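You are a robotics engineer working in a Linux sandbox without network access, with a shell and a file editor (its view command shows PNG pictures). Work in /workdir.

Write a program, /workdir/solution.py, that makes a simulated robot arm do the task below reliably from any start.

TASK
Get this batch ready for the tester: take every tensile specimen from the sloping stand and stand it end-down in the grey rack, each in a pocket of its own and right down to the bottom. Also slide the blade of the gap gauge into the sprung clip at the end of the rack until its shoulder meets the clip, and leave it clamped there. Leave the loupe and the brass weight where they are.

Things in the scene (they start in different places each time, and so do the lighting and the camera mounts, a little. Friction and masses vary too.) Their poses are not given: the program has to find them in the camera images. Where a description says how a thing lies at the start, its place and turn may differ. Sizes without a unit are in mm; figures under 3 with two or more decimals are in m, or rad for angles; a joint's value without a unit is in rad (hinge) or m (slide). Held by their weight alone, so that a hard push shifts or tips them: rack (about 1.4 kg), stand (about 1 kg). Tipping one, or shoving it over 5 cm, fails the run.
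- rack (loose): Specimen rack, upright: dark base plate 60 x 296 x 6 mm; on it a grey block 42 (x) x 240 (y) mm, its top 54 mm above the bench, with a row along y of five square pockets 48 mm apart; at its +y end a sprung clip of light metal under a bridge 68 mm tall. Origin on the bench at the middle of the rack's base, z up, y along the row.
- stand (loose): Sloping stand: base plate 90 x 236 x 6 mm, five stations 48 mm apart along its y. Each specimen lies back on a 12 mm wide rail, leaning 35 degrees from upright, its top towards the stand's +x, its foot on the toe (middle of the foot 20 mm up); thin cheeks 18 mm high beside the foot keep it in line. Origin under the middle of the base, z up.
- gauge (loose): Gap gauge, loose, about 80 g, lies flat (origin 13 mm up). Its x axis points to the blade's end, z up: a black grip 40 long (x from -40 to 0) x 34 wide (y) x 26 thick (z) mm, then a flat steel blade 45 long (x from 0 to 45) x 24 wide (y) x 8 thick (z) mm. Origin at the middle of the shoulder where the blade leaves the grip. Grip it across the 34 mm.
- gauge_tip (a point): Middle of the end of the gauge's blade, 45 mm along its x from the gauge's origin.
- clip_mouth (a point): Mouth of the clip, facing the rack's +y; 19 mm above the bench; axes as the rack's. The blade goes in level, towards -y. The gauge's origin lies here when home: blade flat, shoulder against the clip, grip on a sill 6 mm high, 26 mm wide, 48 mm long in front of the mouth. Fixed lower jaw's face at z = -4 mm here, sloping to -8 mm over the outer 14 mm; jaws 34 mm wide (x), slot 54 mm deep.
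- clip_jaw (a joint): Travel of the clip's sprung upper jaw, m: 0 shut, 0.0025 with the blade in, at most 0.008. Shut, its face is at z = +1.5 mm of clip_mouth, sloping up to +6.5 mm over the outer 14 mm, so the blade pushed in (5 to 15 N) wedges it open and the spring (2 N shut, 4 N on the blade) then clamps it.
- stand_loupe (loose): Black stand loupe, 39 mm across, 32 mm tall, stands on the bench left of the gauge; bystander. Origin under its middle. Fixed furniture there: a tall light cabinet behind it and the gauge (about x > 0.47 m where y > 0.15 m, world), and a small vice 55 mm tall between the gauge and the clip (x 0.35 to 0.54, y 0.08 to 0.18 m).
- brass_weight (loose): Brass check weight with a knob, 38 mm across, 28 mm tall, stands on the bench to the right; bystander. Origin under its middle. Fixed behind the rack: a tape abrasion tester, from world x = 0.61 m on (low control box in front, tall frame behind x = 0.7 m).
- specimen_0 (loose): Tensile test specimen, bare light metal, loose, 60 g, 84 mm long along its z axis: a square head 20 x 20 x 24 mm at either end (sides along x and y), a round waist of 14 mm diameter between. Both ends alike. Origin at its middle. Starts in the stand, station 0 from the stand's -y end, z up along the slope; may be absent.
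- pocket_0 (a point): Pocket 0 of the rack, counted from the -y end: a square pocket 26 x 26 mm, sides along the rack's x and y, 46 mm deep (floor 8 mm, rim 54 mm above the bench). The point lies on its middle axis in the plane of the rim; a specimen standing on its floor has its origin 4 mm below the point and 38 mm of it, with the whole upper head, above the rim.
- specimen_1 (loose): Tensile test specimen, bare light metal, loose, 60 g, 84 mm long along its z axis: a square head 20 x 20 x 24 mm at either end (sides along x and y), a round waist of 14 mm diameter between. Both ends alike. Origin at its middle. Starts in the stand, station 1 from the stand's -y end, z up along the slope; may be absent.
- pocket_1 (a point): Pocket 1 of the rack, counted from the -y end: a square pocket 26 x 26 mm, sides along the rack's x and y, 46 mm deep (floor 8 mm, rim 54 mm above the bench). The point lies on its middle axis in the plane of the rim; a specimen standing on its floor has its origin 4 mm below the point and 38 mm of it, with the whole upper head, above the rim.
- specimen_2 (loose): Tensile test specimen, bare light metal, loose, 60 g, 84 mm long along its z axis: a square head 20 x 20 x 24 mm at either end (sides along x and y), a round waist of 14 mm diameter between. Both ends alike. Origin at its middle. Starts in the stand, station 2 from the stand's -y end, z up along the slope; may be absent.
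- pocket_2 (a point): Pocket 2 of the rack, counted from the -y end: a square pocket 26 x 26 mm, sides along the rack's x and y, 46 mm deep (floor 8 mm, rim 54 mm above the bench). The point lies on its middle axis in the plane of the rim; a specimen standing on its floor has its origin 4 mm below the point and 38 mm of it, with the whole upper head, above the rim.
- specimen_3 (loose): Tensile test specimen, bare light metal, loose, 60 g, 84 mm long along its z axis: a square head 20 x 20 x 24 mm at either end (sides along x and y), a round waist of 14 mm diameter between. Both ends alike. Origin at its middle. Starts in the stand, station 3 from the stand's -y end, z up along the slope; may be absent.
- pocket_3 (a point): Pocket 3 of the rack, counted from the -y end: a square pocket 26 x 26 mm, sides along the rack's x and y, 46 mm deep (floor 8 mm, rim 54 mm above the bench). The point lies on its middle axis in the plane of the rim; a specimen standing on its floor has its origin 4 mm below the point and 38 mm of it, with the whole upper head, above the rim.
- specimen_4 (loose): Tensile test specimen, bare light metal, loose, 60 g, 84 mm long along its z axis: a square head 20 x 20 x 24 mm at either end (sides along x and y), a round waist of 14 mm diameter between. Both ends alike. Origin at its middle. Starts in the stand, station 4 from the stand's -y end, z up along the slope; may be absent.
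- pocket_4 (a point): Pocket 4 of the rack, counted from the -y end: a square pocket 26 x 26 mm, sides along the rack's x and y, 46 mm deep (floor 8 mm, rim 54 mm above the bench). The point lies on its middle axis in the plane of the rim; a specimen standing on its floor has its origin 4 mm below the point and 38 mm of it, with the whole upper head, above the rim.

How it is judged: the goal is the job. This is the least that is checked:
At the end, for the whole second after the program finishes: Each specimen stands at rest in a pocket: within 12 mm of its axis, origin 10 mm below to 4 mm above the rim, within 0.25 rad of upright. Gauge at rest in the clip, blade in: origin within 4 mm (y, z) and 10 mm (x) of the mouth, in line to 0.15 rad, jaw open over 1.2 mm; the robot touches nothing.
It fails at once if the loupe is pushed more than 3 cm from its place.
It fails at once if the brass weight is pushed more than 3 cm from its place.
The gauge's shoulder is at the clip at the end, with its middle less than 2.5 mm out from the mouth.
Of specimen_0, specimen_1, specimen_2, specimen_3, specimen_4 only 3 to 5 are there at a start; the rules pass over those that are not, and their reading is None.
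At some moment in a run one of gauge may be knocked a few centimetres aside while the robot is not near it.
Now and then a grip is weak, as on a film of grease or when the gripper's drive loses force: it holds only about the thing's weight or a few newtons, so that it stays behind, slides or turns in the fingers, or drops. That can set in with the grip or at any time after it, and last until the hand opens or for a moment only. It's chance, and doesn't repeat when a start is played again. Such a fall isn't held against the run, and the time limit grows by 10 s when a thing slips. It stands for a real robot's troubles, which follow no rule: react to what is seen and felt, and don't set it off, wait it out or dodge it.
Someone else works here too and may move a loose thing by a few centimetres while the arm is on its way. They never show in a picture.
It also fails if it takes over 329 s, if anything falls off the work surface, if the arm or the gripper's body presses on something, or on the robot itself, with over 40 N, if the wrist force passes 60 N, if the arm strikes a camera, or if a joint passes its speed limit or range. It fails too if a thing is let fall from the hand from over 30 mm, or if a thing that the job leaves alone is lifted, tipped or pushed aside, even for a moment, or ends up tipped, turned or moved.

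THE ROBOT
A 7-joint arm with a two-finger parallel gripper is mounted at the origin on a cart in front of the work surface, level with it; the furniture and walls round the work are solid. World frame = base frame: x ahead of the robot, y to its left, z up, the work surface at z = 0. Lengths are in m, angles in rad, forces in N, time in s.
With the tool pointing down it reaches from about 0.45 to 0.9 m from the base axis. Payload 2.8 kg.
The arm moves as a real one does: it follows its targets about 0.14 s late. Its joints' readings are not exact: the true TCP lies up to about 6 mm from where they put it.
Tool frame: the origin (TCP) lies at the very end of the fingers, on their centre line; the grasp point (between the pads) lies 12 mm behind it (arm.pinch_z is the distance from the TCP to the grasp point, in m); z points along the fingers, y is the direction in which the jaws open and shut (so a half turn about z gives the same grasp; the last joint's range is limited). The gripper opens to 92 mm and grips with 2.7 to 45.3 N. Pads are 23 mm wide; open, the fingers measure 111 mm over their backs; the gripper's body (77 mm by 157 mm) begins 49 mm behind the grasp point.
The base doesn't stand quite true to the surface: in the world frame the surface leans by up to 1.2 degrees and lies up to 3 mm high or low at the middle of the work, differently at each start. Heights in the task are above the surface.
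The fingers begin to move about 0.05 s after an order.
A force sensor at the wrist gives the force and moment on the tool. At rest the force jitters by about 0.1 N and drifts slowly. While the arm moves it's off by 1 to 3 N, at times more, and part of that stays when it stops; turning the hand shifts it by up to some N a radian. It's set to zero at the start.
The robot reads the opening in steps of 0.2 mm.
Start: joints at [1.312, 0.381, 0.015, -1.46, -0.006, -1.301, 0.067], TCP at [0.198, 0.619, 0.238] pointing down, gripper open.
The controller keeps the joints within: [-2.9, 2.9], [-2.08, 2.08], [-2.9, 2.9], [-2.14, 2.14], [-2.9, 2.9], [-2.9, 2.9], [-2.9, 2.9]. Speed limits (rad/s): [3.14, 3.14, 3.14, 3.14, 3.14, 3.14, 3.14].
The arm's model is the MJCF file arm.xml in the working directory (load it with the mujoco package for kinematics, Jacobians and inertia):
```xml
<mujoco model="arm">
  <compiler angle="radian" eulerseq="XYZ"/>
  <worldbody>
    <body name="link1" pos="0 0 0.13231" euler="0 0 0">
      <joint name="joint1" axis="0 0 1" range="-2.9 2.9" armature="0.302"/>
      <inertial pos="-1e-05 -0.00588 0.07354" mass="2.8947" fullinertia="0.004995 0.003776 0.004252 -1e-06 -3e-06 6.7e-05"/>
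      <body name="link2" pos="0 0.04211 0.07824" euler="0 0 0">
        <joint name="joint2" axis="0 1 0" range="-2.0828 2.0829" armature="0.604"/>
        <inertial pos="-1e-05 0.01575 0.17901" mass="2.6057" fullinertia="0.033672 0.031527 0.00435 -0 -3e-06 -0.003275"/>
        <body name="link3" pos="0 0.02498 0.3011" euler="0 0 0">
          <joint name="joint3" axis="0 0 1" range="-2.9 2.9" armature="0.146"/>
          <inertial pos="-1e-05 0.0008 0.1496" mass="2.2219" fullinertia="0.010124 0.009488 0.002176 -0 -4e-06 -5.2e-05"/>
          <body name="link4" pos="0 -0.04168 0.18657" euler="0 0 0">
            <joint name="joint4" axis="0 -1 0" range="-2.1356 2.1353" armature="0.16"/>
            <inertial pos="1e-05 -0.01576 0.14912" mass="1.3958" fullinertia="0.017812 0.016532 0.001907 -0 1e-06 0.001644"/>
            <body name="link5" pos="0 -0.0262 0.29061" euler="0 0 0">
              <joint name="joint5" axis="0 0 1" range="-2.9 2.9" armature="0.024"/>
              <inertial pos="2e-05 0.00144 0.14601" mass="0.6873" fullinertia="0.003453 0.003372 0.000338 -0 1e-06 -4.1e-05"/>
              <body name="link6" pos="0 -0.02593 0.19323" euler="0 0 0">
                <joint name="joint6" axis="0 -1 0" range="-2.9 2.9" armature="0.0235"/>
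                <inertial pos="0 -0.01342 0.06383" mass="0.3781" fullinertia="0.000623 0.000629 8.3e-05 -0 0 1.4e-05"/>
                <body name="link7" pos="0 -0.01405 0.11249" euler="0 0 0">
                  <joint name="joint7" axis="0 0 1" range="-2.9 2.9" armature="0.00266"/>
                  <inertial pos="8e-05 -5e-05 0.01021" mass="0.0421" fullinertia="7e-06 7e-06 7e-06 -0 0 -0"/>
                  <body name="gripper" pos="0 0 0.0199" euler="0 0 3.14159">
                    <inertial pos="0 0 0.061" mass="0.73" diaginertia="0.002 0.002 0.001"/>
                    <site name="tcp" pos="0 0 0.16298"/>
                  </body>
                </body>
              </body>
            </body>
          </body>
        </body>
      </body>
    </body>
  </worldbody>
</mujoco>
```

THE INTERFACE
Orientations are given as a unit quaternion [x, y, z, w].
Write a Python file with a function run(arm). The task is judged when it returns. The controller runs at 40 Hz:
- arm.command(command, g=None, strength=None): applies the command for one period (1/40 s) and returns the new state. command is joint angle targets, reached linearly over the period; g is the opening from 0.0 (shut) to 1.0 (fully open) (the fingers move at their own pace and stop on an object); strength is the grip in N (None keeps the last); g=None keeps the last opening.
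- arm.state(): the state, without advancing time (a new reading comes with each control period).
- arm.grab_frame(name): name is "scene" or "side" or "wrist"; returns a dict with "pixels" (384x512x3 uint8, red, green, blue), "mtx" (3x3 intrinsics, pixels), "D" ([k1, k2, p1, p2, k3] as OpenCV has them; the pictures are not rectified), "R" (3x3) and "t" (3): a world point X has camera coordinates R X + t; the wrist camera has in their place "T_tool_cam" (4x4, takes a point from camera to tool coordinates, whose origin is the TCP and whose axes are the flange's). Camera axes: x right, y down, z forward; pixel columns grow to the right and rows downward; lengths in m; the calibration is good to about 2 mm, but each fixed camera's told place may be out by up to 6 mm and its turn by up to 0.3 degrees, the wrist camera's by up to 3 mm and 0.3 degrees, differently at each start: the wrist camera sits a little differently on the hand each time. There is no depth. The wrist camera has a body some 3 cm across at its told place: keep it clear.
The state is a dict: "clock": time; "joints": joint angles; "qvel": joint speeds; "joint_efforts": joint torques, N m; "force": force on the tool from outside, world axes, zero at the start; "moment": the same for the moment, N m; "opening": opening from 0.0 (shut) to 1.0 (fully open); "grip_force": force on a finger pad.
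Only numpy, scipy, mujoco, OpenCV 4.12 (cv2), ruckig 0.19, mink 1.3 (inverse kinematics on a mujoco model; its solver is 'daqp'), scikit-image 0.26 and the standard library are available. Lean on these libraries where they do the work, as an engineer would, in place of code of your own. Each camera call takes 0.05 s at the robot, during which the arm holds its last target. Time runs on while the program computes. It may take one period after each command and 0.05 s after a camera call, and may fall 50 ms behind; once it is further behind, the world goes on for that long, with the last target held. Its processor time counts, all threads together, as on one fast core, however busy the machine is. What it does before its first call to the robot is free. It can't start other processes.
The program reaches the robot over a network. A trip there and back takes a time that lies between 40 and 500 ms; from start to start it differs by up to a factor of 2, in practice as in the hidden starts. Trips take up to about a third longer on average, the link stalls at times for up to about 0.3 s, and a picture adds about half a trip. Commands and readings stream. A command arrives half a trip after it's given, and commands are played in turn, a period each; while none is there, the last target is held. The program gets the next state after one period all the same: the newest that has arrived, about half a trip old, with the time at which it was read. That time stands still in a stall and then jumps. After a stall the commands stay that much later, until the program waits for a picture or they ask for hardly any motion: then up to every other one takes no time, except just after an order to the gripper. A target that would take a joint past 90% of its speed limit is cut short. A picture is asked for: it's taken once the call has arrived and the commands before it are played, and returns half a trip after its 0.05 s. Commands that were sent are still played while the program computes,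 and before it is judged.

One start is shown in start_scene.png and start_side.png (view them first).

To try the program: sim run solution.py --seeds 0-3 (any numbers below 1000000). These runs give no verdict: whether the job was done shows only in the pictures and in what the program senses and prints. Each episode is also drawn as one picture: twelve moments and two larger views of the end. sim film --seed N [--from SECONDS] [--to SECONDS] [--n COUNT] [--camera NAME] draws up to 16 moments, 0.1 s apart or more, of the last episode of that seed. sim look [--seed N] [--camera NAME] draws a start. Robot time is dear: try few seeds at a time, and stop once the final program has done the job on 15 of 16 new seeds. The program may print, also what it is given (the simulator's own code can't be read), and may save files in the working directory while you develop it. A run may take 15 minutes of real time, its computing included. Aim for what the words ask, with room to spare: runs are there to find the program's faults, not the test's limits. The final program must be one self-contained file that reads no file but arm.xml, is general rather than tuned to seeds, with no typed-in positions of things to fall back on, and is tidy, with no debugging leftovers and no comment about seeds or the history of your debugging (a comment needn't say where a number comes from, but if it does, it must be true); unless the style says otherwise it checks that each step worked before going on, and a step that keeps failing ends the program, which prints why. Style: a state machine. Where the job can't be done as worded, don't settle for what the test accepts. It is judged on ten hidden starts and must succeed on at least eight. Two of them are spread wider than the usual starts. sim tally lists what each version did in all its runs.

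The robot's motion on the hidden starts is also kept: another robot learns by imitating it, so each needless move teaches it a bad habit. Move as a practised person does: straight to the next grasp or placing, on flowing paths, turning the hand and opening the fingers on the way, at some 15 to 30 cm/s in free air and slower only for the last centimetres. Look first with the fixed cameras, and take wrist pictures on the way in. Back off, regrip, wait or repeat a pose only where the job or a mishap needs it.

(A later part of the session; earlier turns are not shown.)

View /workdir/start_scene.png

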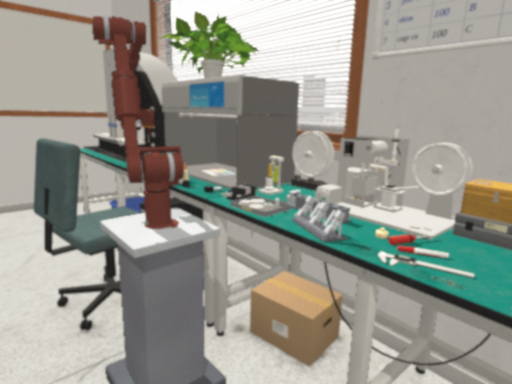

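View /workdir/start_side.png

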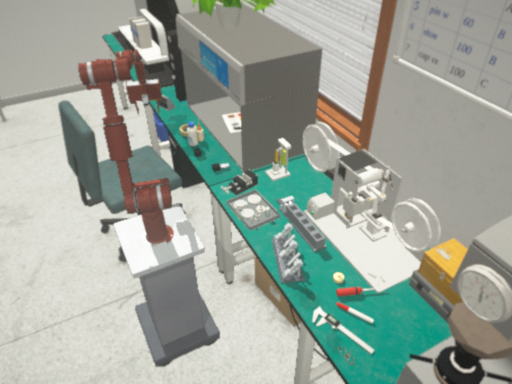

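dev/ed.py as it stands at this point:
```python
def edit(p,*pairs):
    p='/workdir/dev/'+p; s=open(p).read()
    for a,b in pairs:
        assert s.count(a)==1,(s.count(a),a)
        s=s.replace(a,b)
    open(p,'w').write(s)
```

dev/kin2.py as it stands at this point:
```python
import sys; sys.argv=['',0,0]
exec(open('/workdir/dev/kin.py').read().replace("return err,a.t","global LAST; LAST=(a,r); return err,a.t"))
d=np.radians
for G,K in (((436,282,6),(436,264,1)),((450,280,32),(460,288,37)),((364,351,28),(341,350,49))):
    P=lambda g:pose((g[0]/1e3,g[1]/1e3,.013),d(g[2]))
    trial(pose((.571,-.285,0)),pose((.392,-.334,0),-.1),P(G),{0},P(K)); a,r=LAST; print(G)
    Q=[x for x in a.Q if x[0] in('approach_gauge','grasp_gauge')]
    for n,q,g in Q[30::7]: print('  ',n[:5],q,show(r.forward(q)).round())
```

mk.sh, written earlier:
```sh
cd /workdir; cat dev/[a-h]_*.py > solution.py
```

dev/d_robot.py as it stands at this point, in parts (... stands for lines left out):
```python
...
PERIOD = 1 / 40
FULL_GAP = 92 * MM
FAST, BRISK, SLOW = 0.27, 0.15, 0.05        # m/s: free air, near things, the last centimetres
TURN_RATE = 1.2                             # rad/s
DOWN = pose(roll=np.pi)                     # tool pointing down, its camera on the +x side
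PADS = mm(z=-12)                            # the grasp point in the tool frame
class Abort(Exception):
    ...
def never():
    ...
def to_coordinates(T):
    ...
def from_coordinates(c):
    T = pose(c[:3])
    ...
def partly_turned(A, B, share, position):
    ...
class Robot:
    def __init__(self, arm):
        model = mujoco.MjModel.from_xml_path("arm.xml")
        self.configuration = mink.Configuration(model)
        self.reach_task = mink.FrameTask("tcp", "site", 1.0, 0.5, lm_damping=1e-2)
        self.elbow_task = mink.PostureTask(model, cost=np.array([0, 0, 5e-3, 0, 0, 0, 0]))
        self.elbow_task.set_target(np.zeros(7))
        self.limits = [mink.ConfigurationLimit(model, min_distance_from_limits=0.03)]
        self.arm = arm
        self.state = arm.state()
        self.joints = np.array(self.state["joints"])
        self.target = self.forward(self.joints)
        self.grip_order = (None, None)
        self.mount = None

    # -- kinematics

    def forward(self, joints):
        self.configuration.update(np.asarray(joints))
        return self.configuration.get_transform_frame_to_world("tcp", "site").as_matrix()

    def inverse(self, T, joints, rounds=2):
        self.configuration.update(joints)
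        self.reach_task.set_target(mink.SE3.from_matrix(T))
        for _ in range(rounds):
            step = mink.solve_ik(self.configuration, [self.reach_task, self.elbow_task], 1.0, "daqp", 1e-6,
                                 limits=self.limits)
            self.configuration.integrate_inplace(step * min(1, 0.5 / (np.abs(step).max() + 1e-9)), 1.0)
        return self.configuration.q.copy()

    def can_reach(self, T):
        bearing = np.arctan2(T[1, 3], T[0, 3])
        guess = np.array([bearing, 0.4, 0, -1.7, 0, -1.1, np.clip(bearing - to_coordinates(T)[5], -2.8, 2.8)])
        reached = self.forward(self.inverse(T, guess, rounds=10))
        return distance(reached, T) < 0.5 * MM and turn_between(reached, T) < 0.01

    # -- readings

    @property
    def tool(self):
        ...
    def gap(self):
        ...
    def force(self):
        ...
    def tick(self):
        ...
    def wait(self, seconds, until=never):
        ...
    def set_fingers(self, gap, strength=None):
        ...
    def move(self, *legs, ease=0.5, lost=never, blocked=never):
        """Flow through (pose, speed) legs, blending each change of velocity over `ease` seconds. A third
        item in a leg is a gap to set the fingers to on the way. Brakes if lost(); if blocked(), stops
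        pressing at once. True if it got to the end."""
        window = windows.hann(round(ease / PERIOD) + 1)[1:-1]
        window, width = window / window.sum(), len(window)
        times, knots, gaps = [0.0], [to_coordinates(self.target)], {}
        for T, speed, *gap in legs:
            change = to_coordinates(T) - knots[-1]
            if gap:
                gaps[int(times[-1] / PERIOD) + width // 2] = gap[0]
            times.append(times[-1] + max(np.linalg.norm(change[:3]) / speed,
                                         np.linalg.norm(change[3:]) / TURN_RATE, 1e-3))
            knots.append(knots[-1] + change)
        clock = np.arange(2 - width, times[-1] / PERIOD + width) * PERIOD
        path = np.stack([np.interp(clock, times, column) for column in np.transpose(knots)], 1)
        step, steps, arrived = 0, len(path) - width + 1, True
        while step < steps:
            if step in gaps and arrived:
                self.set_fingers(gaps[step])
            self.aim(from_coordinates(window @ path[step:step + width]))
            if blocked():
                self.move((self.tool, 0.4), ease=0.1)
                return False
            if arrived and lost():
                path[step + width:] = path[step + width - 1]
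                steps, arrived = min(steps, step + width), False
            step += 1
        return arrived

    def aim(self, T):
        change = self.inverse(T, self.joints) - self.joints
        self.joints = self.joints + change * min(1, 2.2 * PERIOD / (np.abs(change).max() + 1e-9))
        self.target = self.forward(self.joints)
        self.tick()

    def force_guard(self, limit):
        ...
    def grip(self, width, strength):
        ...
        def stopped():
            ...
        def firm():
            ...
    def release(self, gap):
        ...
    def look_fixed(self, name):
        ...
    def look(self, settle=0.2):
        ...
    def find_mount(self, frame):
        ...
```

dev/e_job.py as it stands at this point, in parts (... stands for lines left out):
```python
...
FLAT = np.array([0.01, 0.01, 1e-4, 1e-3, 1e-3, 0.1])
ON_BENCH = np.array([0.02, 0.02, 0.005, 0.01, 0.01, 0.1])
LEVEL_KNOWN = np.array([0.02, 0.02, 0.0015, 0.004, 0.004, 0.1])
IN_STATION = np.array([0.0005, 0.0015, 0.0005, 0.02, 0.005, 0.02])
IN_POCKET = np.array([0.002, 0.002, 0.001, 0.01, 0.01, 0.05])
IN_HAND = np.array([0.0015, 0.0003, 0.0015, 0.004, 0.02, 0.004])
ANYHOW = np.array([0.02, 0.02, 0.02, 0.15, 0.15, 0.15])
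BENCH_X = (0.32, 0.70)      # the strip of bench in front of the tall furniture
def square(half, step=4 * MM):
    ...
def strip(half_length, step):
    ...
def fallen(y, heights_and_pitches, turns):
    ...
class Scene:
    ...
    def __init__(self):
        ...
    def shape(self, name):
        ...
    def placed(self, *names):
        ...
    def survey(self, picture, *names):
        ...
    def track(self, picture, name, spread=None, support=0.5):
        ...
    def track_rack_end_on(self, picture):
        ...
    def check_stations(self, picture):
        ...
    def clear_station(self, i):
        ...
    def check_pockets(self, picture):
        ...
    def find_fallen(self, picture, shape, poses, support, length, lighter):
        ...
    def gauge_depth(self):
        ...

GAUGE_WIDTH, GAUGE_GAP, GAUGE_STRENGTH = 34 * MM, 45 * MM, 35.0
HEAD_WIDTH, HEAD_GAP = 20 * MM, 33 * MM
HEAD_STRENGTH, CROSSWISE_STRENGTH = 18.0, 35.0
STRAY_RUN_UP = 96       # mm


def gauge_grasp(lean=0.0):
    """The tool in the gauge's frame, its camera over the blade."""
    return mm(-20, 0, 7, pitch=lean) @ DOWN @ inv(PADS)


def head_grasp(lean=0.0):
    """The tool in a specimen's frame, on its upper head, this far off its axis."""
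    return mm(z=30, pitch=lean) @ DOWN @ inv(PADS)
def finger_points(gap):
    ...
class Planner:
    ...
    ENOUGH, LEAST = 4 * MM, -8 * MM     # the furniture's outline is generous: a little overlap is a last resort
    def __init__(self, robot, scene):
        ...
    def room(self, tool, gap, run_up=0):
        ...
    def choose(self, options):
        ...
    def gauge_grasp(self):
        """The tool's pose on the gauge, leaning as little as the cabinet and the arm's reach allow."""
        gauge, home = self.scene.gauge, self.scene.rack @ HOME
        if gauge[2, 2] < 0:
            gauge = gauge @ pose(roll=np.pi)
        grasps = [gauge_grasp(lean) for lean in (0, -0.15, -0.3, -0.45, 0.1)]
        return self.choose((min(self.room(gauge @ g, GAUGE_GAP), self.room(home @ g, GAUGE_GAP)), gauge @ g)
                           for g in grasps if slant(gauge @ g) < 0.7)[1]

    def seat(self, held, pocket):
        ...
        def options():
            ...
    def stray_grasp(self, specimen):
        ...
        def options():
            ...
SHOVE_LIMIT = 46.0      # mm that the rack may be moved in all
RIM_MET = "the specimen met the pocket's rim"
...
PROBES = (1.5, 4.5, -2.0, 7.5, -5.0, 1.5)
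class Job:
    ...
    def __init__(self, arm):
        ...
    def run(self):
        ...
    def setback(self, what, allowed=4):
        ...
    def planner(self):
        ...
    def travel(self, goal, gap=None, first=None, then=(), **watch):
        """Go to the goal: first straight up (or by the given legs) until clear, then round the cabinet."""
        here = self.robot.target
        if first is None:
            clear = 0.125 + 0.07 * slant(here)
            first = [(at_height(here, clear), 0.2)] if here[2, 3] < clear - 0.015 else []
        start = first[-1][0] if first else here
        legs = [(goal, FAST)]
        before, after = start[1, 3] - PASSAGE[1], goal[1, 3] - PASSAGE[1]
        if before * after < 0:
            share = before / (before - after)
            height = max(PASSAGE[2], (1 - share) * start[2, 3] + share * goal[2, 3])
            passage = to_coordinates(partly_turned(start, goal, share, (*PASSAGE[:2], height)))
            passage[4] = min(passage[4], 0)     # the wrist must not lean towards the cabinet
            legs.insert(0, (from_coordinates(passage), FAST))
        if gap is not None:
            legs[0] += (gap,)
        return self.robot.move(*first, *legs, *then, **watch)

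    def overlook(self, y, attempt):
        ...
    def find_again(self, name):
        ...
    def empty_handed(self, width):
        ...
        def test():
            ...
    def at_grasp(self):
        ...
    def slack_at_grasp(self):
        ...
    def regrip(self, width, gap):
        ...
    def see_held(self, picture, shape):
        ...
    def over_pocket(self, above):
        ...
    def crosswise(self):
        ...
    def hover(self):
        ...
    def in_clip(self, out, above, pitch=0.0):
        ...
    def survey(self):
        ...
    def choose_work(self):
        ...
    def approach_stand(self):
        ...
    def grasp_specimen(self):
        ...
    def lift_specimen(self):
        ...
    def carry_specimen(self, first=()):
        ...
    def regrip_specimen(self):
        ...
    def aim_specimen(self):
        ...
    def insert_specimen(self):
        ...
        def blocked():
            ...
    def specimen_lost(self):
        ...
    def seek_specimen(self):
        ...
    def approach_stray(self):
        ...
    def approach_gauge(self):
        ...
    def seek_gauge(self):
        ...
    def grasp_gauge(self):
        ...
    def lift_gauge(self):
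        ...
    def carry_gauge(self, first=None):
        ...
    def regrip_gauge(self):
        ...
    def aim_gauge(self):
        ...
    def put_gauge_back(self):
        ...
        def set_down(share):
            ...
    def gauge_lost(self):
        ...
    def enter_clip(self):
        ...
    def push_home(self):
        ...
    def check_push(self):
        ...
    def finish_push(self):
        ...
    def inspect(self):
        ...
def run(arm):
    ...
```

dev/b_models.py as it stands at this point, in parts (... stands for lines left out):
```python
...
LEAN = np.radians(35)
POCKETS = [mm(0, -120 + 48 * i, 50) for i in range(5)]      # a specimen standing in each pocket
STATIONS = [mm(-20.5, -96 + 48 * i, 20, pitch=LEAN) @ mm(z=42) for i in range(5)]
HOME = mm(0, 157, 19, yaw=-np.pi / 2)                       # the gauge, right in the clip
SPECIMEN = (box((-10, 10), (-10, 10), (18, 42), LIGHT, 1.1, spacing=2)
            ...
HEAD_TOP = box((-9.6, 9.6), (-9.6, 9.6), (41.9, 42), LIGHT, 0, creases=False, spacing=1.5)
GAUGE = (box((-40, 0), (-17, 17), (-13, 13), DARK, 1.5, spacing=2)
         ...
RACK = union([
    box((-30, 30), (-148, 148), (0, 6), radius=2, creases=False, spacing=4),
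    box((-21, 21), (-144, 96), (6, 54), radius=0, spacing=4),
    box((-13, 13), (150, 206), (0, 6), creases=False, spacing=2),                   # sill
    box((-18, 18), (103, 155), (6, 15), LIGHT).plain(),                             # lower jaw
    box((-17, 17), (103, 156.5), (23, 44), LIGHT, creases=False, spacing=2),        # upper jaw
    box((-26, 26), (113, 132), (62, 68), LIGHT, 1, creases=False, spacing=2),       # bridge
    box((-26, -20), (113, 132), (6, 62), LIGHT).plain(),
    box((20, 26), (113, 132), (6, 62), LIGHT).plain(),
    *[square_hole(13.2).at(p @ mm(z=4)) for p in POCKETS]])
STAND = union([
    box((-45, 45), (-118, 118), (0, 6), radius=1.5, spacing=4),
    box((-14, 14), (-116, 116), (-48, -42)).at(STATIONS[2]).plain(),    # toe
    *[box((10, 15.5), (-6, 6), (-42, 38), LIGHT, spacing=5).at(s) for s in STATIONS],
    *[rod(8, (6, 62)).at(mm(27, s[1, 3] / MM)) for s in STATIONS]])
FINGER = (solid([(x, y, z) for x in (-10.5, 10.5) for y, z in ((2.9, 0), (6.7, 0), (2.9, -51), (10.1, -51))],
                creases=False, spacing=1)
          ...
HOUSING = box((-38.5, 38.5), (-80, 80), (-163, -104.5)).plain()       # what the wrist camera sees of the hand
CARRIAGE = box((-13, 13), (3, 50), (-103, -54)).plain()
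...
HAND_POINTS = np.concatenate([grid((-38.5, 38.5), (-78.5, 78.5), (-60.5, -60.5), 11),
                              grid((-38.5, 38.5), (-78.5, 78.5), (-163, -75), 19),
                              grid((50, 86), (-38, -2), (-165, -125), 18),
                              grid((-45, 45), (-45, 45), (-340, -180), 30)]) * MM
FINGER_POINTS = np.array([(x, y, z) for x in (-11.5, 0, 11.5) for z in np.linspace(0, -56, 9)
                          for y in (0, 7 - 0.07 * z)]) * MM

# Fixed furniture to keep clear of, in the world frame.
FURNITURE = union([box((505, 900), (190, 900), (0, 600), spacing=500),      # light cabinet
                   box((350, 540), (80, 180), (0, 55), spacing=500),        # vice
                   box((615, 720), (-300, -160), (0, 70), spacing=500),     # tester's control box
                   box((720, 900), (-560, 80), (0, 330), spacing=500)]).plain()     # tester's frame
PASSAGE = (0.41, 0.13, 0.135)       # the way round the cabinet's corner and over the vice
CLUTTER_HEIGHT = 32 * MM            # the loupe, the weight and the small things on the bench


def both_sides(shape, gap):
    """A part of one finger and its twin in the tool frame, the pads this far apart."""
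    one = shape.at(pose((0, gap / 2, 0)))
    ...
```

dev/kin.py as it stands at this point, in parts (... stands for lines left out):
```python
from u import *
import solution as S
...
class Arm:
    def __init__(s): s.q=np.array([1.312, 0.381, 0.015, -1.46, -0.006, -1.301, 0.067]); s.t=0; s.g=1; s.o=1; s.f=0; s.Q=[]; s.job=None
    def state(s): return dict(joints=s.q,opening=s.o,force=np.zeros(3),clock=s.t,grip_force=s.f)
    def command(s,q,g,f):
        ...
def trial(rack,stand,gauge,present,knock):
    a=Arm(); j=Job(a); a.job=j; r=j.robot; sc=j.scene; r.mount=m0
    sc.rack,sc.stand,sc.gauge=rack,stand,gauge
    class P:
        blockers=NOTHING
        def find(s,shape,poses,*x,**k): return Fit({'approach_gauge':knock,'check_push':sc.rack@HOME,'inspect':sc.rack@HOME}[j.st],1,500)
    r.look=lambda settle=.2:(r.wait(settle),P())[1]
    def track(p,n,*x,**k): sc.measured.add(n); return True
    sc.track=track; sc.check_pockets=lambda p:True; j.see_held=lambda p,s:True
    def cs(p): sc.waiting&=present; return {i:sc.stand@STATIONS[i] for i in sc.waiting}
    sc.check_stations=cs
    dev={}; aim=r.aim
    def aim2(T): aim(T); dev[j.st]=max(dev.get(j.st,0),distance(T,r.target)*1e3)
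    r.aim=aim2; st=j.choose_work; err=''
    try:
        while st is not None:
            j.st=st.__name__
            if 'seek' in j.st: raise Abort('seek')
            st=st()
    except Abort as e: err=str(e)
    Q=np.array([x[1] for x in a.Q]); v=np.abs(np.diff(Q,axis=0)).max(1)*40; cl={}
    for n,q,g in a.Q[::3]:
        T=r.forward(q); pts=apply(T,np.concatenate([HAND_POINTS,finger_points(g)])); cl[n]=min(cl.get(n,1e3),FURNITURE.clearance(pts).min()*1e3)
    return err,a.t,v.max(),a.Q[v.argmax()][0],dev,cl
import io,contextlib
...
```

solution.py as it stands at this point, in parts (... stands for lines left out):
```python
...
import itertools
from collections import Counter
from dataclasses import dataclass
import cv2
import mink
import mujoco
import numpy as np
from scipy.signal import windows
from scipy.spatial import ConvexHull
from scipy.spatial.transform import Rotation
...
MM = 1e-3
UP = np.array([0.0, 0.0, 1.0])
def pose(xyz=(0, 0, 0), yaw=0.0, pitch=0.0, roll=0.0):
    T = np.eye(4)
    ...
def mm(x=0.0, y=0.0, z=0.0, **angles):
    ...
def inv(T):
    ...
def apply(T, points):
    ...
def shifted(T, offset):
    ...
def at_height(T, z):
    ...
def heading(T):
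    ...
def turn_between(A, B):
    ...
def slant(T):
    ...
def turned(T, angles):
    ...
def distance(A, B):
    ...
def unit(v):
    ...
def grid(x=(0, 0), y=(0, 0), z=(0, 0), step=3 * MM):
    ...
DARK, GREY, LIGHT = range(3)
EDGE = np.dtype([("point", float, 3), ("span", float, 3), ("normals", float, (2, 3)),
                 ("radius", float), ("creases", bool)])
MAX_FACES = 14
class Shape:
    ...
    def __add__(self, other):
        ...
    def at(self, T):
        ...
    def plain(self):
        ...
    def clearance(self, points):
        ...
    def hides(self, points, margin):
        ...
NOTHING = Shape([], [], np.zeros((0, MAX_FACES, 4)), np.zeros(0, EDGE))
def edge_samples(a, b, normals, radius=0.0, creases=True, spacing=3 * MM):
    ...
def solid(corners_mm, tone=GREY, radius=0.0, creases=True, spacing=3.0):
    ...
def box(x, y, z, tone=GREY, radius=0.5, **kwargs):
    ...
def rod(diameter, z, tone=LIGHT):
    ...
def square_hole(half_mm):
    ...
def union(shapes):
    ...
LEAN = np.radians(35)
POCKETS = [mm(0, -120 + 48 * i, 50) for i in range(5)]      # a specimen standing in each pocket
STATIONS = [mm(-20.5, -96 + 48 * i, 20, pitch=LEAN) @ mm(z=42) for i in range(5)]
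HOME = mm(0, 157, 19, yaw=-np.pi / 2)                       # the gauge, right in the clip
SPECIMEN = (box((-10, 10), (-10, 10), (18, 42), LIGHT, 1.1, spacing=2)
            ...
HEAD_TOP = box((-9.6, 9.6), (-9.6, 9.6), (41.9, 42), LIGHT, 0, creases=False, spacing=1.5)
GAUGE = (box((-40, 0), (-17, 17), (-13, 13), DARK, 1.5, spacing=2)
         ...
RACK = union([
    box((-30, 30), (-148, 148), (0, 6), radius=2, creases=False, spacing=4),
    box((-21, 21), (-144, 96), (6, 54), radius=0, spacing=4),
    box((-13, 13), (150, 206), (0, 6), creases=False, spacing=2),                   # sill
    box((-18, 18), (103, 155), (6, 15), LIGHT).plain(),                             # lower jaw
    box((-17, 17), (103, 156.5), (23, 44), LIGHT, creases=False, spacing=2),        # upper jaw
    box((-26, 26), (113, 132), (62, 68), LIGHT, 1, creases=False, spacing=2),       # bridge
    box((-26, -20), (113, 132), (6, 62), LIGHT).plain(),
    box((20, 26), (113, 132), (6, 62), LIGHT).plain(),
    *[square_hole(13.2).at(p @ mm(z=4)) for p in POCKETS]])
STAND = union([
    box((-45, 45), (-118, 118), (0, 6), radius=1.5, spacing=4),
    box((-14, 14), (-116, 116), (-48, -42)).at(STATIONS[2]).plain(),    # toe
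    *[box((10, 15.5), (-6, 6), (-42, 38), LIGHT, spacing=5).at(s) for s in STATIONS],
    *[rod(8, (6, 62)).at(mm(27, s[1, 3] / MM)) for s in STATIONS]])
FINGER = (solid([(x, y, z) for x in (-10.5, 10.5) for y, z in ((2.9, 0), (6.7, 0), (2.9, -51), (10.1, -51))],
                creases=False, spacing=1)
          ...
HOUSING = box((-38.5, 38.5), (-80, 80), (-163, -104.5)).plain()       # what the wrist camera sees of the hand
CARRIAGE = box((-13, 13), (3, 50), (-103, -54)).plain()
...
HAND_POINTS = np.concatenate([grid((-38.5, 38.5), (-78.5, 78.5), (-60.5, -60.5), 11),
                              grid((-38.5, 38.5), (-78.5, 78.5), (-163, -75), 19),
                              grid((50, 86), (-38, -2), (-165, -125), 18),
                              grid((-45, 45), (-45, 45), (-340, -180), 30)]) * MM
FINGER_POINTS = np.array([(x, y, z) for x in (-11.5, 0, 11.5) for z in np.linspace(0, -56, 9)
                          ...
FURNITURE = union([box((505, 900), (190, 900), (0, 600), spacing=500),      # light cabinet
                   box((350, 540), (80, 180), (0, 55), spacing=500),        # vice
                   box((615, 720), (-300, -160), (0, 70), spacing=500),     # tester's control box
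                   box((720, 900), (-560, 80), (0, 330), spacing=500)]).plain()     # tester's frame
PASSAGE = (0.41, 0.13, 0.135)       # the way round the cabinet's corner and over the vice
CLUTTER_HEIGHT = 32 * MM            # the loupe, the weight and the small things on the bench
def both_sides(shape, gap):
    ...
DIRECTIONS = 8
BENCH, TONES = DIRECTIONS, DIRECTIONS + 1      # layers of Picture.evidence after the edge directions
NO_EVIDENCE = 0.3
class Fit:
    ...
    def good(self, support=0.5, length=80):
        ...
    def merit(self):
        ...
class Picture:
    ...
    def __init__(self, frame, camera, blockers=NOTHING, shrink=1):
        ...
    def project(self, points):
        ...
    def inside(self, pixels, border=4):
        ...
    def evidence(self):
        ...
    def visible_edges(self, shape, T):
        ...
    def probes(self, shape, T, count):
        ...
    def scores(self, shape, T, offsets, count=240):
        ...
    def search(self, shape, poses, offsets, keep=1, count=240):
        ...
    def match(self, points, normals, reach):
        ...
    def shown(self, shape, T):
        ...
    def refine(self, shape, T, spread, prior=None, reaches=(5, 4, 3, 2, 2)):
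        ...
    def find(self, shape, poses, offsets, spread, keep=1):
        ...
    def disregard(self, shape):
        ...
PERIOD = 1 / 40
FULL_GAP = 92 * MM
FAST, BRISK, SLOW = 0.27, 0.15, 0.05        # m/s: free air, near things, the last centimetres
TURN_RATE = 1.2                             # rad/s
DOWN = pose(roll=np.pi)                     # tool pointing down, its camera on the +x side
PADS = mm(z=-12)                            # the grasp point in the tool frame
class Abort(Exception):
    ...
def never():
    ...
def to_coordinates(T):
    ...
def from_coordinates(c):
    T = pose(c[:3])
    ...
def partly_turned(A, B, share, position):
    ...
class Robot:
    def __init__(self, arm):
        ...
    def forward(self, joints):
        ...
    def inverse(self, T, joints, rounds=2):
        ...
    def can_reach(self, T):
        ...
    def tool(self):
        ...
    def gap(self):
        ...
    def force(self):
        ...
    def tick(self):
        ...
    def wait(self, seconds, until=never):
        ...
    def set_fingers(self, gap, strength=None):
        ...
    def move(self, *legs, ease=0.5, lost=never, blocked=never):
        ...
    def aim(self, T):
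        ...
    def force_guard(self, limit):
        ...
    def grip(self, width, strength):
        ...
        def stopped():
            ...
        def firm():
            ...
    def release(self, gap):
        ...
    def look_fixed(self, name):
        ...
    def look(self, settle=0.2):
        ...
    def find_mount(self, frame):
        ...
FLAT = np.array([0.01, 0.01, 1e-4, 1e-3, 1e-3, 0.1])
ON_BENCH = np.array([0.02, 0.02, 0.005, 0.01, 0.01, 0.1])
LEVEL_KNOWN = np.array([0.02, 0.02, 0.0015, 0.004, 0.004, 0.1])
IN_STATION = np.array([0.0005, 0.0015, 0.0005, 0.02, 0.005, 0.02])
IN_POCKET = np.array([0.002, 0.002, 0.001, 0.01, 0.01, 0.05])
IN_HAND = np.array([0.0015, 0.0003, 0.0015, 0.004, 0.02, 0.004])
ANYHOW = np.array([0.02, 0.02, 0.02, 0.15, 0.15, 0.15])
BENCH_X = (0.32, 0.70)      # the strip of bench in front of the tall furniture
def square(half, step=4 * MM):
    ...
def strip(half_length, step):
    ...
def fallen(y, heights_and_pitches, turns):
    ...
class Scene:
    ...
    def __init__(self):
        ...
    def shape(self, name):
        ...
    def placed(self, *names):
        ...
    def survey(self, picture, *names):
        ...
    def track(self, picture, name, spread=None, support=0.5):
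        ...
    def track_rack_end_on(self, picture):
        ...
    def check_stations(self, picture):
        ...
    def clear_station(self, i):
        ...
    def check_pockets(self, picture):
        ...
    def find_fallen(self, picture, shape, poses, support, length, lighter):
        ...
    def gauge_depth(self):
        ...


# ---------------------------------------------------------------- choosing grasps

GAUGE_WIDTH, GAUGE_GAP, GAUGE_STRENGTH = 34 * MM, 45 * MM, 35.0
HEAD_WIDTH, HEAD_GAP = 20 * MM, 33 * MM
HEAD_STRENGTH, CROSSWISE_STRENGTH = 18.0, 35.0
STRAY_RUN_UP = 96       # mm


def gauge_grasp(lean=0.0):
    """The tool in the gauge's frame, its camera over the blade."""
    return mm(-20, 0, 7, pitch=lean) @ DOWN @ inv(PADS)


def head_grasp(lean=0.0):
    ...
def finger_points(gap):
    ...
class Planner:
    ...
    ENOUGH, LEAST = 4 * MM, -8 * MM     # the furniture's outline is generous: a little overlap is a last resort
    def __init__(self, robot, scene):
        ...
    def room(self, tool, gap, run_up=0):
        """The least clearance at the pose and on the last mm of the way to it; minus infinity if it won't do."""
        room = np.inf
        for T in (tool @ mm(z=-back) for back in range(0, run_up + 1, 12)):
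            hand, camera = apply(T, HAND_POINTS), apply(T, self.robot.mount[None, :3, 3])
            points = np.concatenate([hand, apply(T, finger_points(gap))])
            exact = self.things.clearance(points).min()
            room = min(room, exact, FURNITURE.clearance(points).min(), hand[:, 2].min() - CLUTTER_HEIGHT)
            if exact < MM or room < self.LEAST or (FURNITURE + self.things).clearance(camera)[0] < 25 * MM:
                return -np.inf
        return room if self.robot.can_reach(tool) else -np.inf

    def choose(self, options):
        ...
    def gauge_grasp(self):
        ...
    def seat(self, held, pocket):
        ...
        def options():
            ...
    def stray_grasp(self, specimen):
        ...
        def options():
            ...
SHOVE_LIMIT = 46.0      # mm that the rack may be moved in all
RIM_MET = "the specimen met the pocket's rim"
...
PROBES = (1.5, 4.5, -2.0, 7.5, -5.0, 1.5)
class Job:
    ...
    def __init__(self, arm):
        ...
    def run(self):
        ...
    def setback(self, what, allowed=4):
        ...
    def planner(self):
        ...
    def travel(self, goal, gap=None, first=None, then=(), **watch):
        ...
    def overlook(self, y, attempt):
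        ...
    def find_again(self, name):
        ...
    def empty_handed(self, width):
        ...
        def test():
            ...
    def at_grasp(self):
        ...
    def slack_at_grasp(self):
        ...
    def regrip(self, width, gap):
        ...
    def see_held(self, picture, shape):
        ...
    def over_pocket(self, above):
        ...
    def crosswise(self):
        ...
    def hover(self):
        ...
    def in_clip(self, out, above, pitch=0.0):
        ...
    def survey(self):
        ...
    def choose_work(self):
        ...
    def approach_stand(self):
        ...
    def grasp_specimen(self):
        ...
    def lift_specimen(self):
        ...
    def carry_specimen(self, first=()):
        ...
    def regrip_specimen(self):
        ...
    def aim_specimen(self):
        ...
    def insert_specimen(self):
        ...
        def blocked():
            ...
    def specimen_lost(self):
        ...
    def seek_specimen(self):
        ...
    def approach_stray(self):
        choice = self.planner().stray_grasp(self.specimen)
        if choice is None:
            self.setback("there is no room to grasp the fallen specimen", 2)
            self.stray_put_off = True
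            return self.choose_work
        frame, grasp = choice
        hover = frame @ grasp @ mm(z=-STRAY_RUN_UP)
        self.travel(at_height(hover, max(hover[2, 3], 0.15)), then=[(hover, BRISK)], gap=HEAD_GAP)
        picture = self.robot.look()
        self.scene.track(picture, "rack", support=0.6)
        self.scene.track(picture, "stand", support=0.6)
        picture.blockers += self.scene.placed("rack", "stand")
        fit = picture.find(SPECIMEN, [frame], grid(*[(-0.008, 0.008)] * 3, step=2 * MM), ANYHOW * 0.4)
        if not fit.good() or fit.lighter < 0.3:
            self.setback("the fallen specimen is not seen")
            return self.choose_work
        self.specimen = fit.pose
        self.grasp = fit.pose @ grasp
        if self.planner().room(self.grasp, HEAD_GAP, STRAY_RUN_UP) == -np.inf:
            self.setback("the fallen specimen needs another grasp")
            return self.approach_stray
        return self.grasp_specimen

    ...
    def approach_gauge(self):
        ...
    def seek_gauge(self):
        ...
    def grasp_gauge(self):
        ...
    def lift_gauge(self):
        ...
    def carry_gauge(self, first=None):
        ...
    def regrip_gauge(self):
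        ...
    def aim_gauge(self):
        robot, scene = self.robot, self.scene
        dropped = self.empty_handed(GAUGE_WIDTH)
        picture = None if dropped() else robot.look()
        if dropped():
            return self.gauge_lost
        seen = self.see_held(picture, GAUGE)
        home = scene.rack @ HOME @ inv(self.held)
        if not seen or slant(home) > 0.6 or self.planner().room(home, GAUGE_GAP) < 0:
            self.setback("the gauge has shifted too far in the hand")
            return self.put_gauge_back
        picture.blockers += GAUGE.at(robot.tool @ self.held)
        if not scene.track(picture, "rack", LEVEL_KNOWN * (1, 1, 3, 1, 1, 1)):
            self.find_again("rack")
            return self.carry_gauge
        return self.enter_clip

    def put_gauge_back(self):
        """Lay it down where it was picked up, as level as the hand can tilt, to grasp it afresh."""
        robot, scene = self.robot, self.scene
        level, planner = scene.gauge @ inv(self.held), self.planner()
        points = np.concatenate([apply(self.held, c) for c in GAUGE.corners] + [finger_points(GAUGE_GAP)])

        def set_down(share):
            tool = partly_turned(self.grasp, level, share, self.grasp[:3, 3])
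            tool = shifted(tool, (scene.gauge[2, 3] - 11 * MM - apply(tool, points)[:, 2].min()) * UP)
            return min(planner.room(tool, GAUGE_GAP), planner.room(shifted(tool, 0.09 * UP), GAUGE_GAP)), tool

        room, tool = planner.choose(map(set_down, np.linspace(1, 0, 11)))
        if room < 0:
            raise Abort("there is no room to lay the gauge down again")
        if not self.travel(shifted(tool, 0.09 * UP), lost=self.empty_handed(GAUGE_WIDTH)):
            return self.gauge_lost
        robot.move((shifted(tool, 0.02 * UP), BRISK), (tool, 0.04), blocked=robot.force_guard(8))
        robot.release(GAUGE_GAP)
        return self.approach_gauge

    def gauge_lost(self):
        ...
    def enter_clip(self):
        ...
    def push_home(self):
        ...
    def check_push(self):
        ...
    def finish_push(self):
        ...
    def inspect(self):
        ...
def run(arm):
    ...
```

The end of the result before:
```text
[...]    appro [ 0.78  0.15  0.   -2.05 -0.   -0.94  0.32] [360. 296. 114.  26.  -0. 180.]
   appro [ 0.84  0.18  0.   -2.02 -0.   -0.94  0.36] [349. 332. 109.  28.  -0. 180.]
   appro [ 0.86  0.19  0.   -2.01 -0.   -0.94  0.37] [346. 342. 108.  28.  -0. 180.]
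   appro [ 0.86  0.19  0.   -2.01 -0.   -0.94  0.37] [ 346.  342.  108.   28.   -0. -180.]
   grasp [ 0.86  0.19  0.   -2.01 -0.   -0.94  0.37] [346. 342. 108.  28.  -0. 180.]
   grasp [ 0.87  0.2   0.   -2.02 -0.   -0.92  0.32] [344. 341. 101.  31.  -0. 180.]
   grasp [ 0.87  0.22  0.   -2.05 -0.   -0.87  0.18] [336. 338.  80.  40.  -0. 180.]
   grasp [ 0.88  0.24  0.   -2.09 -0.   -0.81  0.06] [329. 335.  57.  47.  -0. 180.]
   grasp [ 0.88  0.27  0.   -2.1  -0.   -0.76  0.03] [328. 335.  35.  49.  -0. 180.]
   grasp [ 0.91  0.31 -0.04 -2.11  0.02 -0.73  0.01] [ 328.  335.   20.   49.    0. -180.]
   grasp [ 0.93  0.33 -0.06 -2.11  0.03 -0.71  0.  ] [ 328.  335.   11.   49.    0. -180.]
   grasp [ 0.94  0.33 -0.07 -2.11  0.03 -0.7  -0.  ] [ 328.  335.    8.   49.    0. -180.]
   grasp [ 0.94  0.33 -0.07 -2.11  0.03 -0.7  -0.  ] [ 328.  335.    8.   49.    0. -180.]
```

```bash
cd /workdir && python - <<'E'
import sys; sys.path.insert(0,'dev')
from ed import edit
edit('d_robot.py',
("""        self.elbow_task.set_target(np.zeros(7))
        self.limits = [mink.ConfigurationLimit(model, min_distance_from_limits=0.03)]
""","""        self.limits, self.planning_limits = ([mink.ConfigurationLimit(model, min_distance_from_limits=margin)]
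                                             for margin in (0.03, 0.06))
"""),
("""    def inverse(self, T, joints, rounds=2):
        self.configuration.update(joints)
""","""    def inverse(self, T, joints, swivel, limits, rounds):
        \"\"\"Joints for the pose, with the third joint as near to the swivel as the limits let it be.\"\"\"
        self.configuration.update(joints)
        self.elbow_task.set_target(np.full(7, swivel))
"""),
("limits=self.limits)","limits=limits)"),
("""    def can_reach(self, T):
        bearing = np.arctan2(T[1, 3], T[0, 3])
        guess = np.array([bearing, 0.4, 0, -1.7, 0, -1.1, np.clip(bearing - to_coordinates(T)[5], -2.8, 2.8)])
        reached = self.forward(self.inverse(T, guess, rounds=10))
        return""","""    def posture(self, T):
        \"\"\"The elbow stays straight up, but for close to the base, where it swivels to keep off its stop.\"\"\"
        bearing = np.arctan2(T[1, 3], T[0, 3])
        guess = np.array([bearing, 0.4, 0, -1.7, 0, -1.1, np.clip(bearing - to_coordinates(T)[5], -2.8, 2.8)])
        return self.inverse(T, guess, 0.0, self.planning_limits, rounds=12)

    def can_reach(self, T):
        reached = self.forward(self.posture(T))
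        return"""),
("[0.0], [to_coordinates(self.target)], {}","[0.0], [np.r_[to_coordinates(self.target), self.joints[2]]], {}"),
("change = to_coordinates(T) - knots[-1]","change = np.r_[to_coordinates(T), self.posture(T)[2]] - knots[-1]"),
("self.aim(from_coordinates(window @ path[step:step + width]))","""*coordinates, swivel = window @ path[step:step + width]
            self.aim(from_coordinates(coordinates), swivel)"""),
("""    def aim(self, T):
        change = self.inverse(T, self.joints) - self.joints""","""    def aim(self, T, swivel):
        change = self.inverse(T, self.joints, swivel, self.limits, rounds=2) - self.joints"""))
edit('e_job.py',
("""            passage = to_coordinates(partly_turned(start, goal, share, (*PASSAGE[:2], height)))
            passage[4] = min(passage[4], 0)     # the wrist must not lean towards the cabinet
            legs.insert(0, (from_coordinates(passage), FAST))
""","""            twist = (1 - share) * to_coordinates(start)[5] + share * to_coordinates(goal)[5]
            legs.insert(0, (pose((*PASSAGE[:2], height), twist) @ DOWN, FAST))      # no room to lean here
"""),
("""def gauge_grasp(lean=0.0):
    \"\"\"The tool in the gauge's frame, its camera over the blade.\"\"\"
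    return mm(-20, 0, 7, pitch=lean)""","""def gauge_grasp(lean, height):
    \"\"\"The tool in the gauge's frame, its camera over the blade and its pads so many mm above the middle.\"\"\"
    return mm(-20, 0, height, pitch=lean)"""),
("[gauge_grasp(lean) for lean in (0, -0.15, -0.3, -0.45, 0.1)]","[gauge_grasp(lean, height) for height in (7, 13) for lean in (0, -0.15, -0.3, -0.45, 0.1)]"))
edit('b_models.py',("PASSAGE = (0.41, 0.13, 0.135) ","PASSAGE = (0.41, 0.13, 0.155) "))
E
sh dev/mk.sh; sed -i 's/def aim2(T): aim(T);/def aim2(T,w): aim(T,w);/; s/v>2 or/v>1.6 or/' dev/kin.py; (for i in 1 2 3 4; do python dev/kin.py $i 30 > /tmp/k$i & done; wait); cat /tmp/k[1-4]; python dev/kin2.py | sed -n '1,64p'
```

```text
0 R [ 551. -179.   -6.] S [ 428. -404.   -2.] G [431. 308.   5.] [439. 310. -17.] t 36 v 1.7 grasp_gauge | dev 0 grasp_gauge | clear 7 lift_gauge 
4 R [ 529. -204.    3.] S [ 420. -426.    9.] G [361. 245.  33.] [375. 244.  49.] t 36 v 1.7 approach_gauge | dev 0 lift_gauge | clear 14 grasp_gauge 
8 R [ 526. -240.   -2.] S [ 418. -342.   -2.] G [435. 350.  28.] [433. 332.  21.] t 35 v 1.4 inspect | dev 0 lift_gauge | clear -0 lift_gauge 
12 R [ 550. -211.   -4.] S [ 420. -365.  -10.] G [446. 306. -19.] [422. 320.  -3.] t 35 v 1.6 grasp_gauge | dev 0 grasp_gauge | clear 5 lift_gauge 
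15 R [ 565. -276.   -5.] S [ 426. -457.   -6.] G [450. 280.  32.] [460. 288.  37.] t 36 v 1.6 inspect | dev 0 grasp_gauge | clear -4 lift_gauge 
20 R [ 527. -292.   -7.] S [ 412. -413.   -7.] G [372. 249.  22.] [372. 221.  29.] t 35 v 1.3 approach_gauge | dev 0 lift_gauge | clear -1 grasp_gauge 
22 R [ 570. -348.   -7.] S [ 428. -324.   -5.] G [355. 303. -15.] [345. 278.   2.] t 68 v 1.1 approach_stand | dev 0 lift_gauge | clear 14 approach_gauge the gauge has shifted too far in the hand, 5 times
25 R [ 537. -255.    1.] S [ 407. -384.    2.] G [446. 317.  31.] [436. 321.  11.] t 35 v 1.4 inspect | dev 0 lift_gauge | clear -1 lift_gauge 
end
9 R [ 554. -214.   -7.] S [ 393. -378.    5.] G [439. 395.  27.] [458. 402.   6.] t 36 v 1.9 grasp_gauge | dev 0 grasp_gauge | clear 5 lift_gauge 
15 R [ 564. -192.   -7.] S [ 394. -448.    9.] G [446. 233.  27.] [461. 219.  37.] t 37 v 1.5 inspect | dev 0 lift_gauge | clear -8 grasp_gauge 
18 R [ 574. -178.   -6.] S [ 392. -382.    3.] G [449. 413.  45.] [449. 409.  33.] t 37 v 1.5 inspect | dev 0 lift_gauge | clear -2 lift_gauge 
end
13 R [ 580. -333.    1.] S [ 425. -450.    3.] G [359. 376.  40.] [330. 350.  42.] t 36 v 1.8 lift_gauge | dev 0 lift_gauge | clear 4 inspect 
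24 R [ 543. -263.    6.] S [ 419. -448.   -8.] G [435. 324.  14.] [437. 338.  27.] t 36 v 1.4 inspect | dev 0 lift_gauge | clear -0 lift_gauge 
end
4 R [ 573. -287.    4.] S [ 387. -295.    1.] G [430. 282. -11.] [449. 278. -18.] t 35 v 1.7 inspect | dev 0 lift_gauge | clear 8 approach_gauge 
5 R [ 550. -178.    7.] S [ 403. -405.    9.] G [352. 305.  35.] [333. 279.  54.] t 37 v 1.8 lift_gauge | dev 0 lift_gauge | clear 9 enter_clip 
18 R [ 528. -207.   -4.] S [ 406. -317.   -4.] G [437. 327.  41.] [457. 340.  53.] t 25 v 1.2 approach_stand | dev 0 approach_gauge | clear 8 approach_gauge seek
22 R [ 565. -184.   -2.] S [ 404. -435.   11.] G [439. 412.  21.] [437. 432.  39.] t 37 v 1.4 inspect | dev 0 lift_gauge | clear -3 lift_gauge 
end
end
Done: 1 specimens in the rack and the gauge home (gap seen: -0.0 mm).
(436, 282, 6)
   appro [-0.48  0.46 -0.01 -1.6   0.   -1.09 -0.5 ] [ 550. -336.  129.    1.   -0.  180.]
   appro [-0.42  0.39 -0.01 -1.68  0.   -1.06 -0.45] [ 537. -290.  131.    1.   -0.  180.]
   appro [-0.36  0.33 -0.01 -1.76  0.01 -1.05 -0.4 ] [ 523. -245.  134.    1.   -0.  180.]
   appro [-0.28  0.27 -0.02 -1.84  0.01 -1.03 -0.34] [ 509. -200.  136.    2.   -0.  180.]
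   appro [-0.2   0.22 -0.02 -1.9   0.01 -1.02 -0.27] [ 496. -155.  139.    2.   -0.  180.]
   appro [-0.12  0.17 -0.03 -1.95  0.01 -1.02 -0.19] [ 482. -110.  142.    3.   -0.  180.]
   appro [-0.02  0.13 -0.03 -2.    0.   -1.02 -0.11] [469. -65. 144.   3.  -0. 180.]
   appro [ 0.08  0.09 -0.04 -2.03  0.   -1.02 -0.02] [455. -19. 147.   3.  -0. 180.]
   appro [ 0.19  0.06 -0.04 -2.06  0.   -1.02  0.08] [441.  26. 149.   4.  -0. 180.]
   appro [ 0.3   0.04 -0.04 -2.07  0.   -1.03  0.18] [428.  71. 152.   4.  -0. 180.]
   appro [ 0.41  0.04 -0.05 -2.08  0.   -1.02  0.29] [ 416.  116.  153.    5.   -0. -180.]
   appro [ 0.51  0.05 -0.04 -2.08 -0.01 -0.98  0.39] [ 412.  161.  145.    5.   -2. -180.]
   appro [ 0.6   0.08 -0.02 -2.09 -0.04 -0.91  0.5 ] [ 414.  206.  131.    5.   -4. -180.]
   appro [ 0.67  0.13 -0.01 -2.08 -0.08 -0.84  0.62] [ 416.  250.  117.    6.   -7. -180.]
   appro [ 0.72  0.15 -0.   -2.07 -0.12 -0.8   0.69] [ 418.  277.  109.    6.   -8. -180.]
   appro [ 0.72  0.16  0.   -2.07 -0.12 -0.79  0.7 ] [ 418.  280.  108.    6.   -9. -180.]
   appro [ 0.72  0.16  0.   -2.07 -0.12 -0.79  0.7 ] [ 418.  280.  108.    6.   -9. -180.]
   grasp [ 0.73  0.16 -0.01 -2.07 -0.12 -0.79  0.7 ] [ 418.  280.  107.    6.   -9. -180.]
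   grasp [ 0.83  0.19 -0.12 -2.07 -0.1  -0.76  0.7 ] [ 416.  275.   93.    5.   -9. -180.]
   grasp [ 0.99  0.26 -0.3  -2.08 -0.02 -0.7   0.68] [412. 268.  70.   2.  -9. 180.]
   grasp [ 1.08  0.32 -0.41 -2.08  0.06 -0.65  0.63] [412. 264.  47.   1.  -9. 180.]
   grasp [ 1.1   0.38 -0.44 -2.08  0.11 -0.61  0.59] [ 415.  264.   27.    1.   -9. -180.]
   grasp [ 1.1   0.41 -0.45 -2.08  0.14 -0.58  0.56] [ 417.  264.   15.    1.   -9. -180.]
   grasp [ 1.09  0.42 -0.45 -2.08  0.16 -0.57  0.55] [ 418.  264.    9.    1.   -9. -180.]
   grasp [ 1.09  0.42 -0.45 -2.08  0.16 -0.57  0.55] [418. 264.   8.   1.  -9. 180.]
   grasp [ 1.09  0.42 -0.45 -2.08  0.16 -0.57  0.55] [418. 264.   8.   1.  -9. 180.]
Done: 1 specimens in the rack and the gauge home (gap seen: -0.0 mm).
(450, 280, 32)
   appro [-0.48  0.46 -0.01 -1.6   0.   -1.09 -0.54] [ 550. -336.  129.    3.   -0.  180.]
   appro [-0.42  0.39 -0.01 -1.68  0.   -1.06 -0.53] [ 537. -290.  131.    5.   -0.  180.]
   appro [-0.36  0.33 -0.01 -1.76  0.01 -1.05 -0.5 ] [ 523. -245.  134.    8.   -0.  180.]
   appro [-0.28  0.27 -0.02 -1.84  0.01 -1.03 -0.47] [ 509. -200.  136.   10.   -0.  180.]
   appro [-0.2   0.22 -0.02 -1.9   0.01 -1.02 -0.44] [ 496. -155.  139.   12.   -0.  180.]
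   appro [-0.12  0.17 -0.03 -1.95  0.01 -1.02 -0.39] [ 482. -110.  142.   14.   -0.  180.]
   appro [-0.02  0.13 -0.03 -2.    0.   -1.02 -0.34] [469. -65. 144.  16.  -0. 180.]
   appro [ 0.08  0.09 -0.04 -2.03  0.   -1.02 -0.28] [455. -19. 147.  18.   0. 180.]
   appro [ 0.19  0.06 -0.04 -2.06  0.   -1.02 -0.21] [441.  26. 149.  20.   0. 180.]
   appro [ 0.3   0.04 -0.04 -2.07  0.   -1.03 -0.14] [428.  71. 152.  23.  -0. 180.]
   appro [ 0.41  0.04 -0.05 -2.08  0.   -1.02 -0.07] [ 416.  116.  153.   25.   -0. -180.]
   appro [ 0.49  0.06 -0.04 -2.08  0.01 -0.98 -0.01] [ 416.  161.  144.   27.   -2. -180.]
   appro [ 0.56  0.09 -0.02 -2.07  0.01 -0.89  0.03] [ 423.  205.  130.   29.   -5. -180.]
   appro [ 0.61  0.14 -0.01 -2.06 -0.01 -0.82  0.07] [ 430.  247.  116.   31.   -7. -180.]
   appro [ 0.64  0.16 -0.   -2.06 -0.02 -0.78  0.1 ] [ 434.  268.  109.   32.   -8. -180.]
   appro [ 0.64  0.16  0.   -2.05 -0.02 -0.77  0.1 ] [ 435.  270.  108.   32.   -9. -180.]
   appro [ 0.64  0.16  0.   -2.05 -0.02 -0.77  0.1 ] [ 435.  270.  108.   32.   -9. -180.]
   grasp [ 0.66  0.17 -0.02 -2.06 -0.01 -0.76  0.09] [ 435.  270.  107.   32.   -9. -180.]
   grasp [ 0.78  0.19 -0.15 -2.06  0.03 -0.71  0.04] [ 435.  270.   97.   33.  -10. -180.]
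   grasp [ 0.96  0.24 -0.35 -2.07  0.13 -0.62 -0.08] [ 435.  270.   82.   35.  -13. -180.]
   grasp [ 1.13  0.31 -0.55 -2.08  0.31 -0.55 -0.25] [ 435.  270.   66.   36.  -15. -180.]
   grasp [ 1.2   0.38 -0.64 -2.08  0.49 -0.5  -0.42] [ 437.  271.   49.   37.  -17. -180.]
   grasp [ 1.16  0.42 -0.61 -2.08  0.55 -0.47 -0.48] [ 442.  274.   30.   37.  -17. -180.]
   grasp [ 1.13  0.44 -0.57 -2.08  0.57 -0.45 -0.5 ] [ 445.  277.   17.   37.  -17. -180.]
   grasp [ 1.11  0.45 -0.55 -2.08  0.58 -0.43 -0.51] [ 446.  278.   10.   37.  -17. -180.]
   grasp [ 1.1   0.45 -0.55 -2.08  0.58 -0.43 -0.52] [ 447.  278.    9.   37.  -17. -180.]
   grasp [ 1.1   0.45 -0.55 -2.08  0.58 -0.43 -0.52] [447. 278.   9.  37. -17. 180.]
Done: 1 specimens in the rack and the gauge home (gap seen: -0.0 mm).
(364, 351, 28)
   appro [-0.48  0.46 -0.01 -1.6   0.   -1.09 -0.53] [ 550. -336.  129.    3.   -0.  180.]
   appro [-0.42  0.39 -0.01 -1.68  0.   -1.06 -0.51] [ 537. -290.  131.    4.   -0.  180.]
   appro [-0.36  0.33 -0.01 -1.76  0.01 -1.05 -0.48] [ 523. -245.  134.    6.   -0.  180.]
   appro [-0.28  0.27 -0.02 -1.84  0.01 -1.03 -0.44] [ 509. -200.  136.    8.   -0.  180.]
```

```bash
cd /workdir && python - <<'E'
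import sys; sys.path.insert(0,'dev')
from ed import edit
edit('e_job.py',
("self.planner().room(home, GAUGE_GAP) < 0:","self.planner().room(home, GAUGE_GAP) == NO_ROOM:"),
("STRAY_RUN_UP) == -np.inf:","STRAY_RUN_UP) == NO_ROOM:"),
("""way to it; minus infinity if it won't do.""","""way to it, or NO_ROOM."""),
("""                return -np.inf
        return room if self.robot.can_reach(tool) else -np.inf""","""                return NO_ROOM
        return room if self.robot.can_reach(tool) else NO_ROOM"""),
("STRAY_RUN_UP = 96       # mm\n","STRAY_RUN_UP = 96       # mm\nNO_ROOM = -np.inf\n"),
("""        if room < 0:
            raise Abort("there is no room to lay""","""        if tool is None:
            raise Abort("there is no room to lay"""),
("room, tool = planner.choose(map","_, tool = planner.choose(map"),
)
E
sh dev/mk.sh; python -m pyflakes solution.py 2>&1 | head; awk 'length>120' solution.py; sim run solution.py --seeds 100-103 2>&1 | sed 's/peaks (.*limit): //'
```

```text
seed 100: stopped at 42.63 s: the arm or the gripper's body pressed on something with over 40 N (arm wrist1 on light_booth_c3) (42.63 s, 1.69 s of it while the program computed)
  {'wrist_N': 6.52, 'joint_speed': 0.35}; upsets: ['gauge knocked at 18.3 s']
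seed 101: ran (50.73 s, 1.97 s of it while the program computed)
  {'wrist_N': 7.23, 'joint_speed': 0.45}; upsets: ['gauge knocked at 30.6 s']
  printed:
    Done: 4 specimens in the rack and the gauge home (gap seen: -1.2 mm).
seed 102: ran (65.2 s, 2.85 s of it while the program computed)
  {'wrist_N': 6.59, 'joint_speed': 0.35}; upsets: ['rack was moved 26 mm at 3.9 s']
  printed:
    45.5 s: the gauge slid in the fingers
    50.1 s: the gauge slid in the fingers
    54.6 s: the gauge slid in the fingers
    59.2 s: the gauge slid in the fingers
    Stopped: the gauge slid in the fingers, 5 times.
seed 103: ran (51.97 s, 2.02 s of it while the program computed)
  {'wrist_N': 7.14, 'joint_speed': 0.45}; upsets: ['rack was moved 18 mm at 4.2 s', 'gauge knocked at 33.4 s']
  printed:
    Done: 4 specimens in the rack and the gauge home (gap seen: -1.0 mm).
seed 100 drawn, picture: /workdir/pics/film_62_100.png
seed 101 drawn, picture: /workdir/pics/film_62_101.png
seed 102 drawn, picture: /workdir/pics/film_62_102.png
seed 103 drawn, picture: /workdir/pics/film_62_103.png
4 run
```

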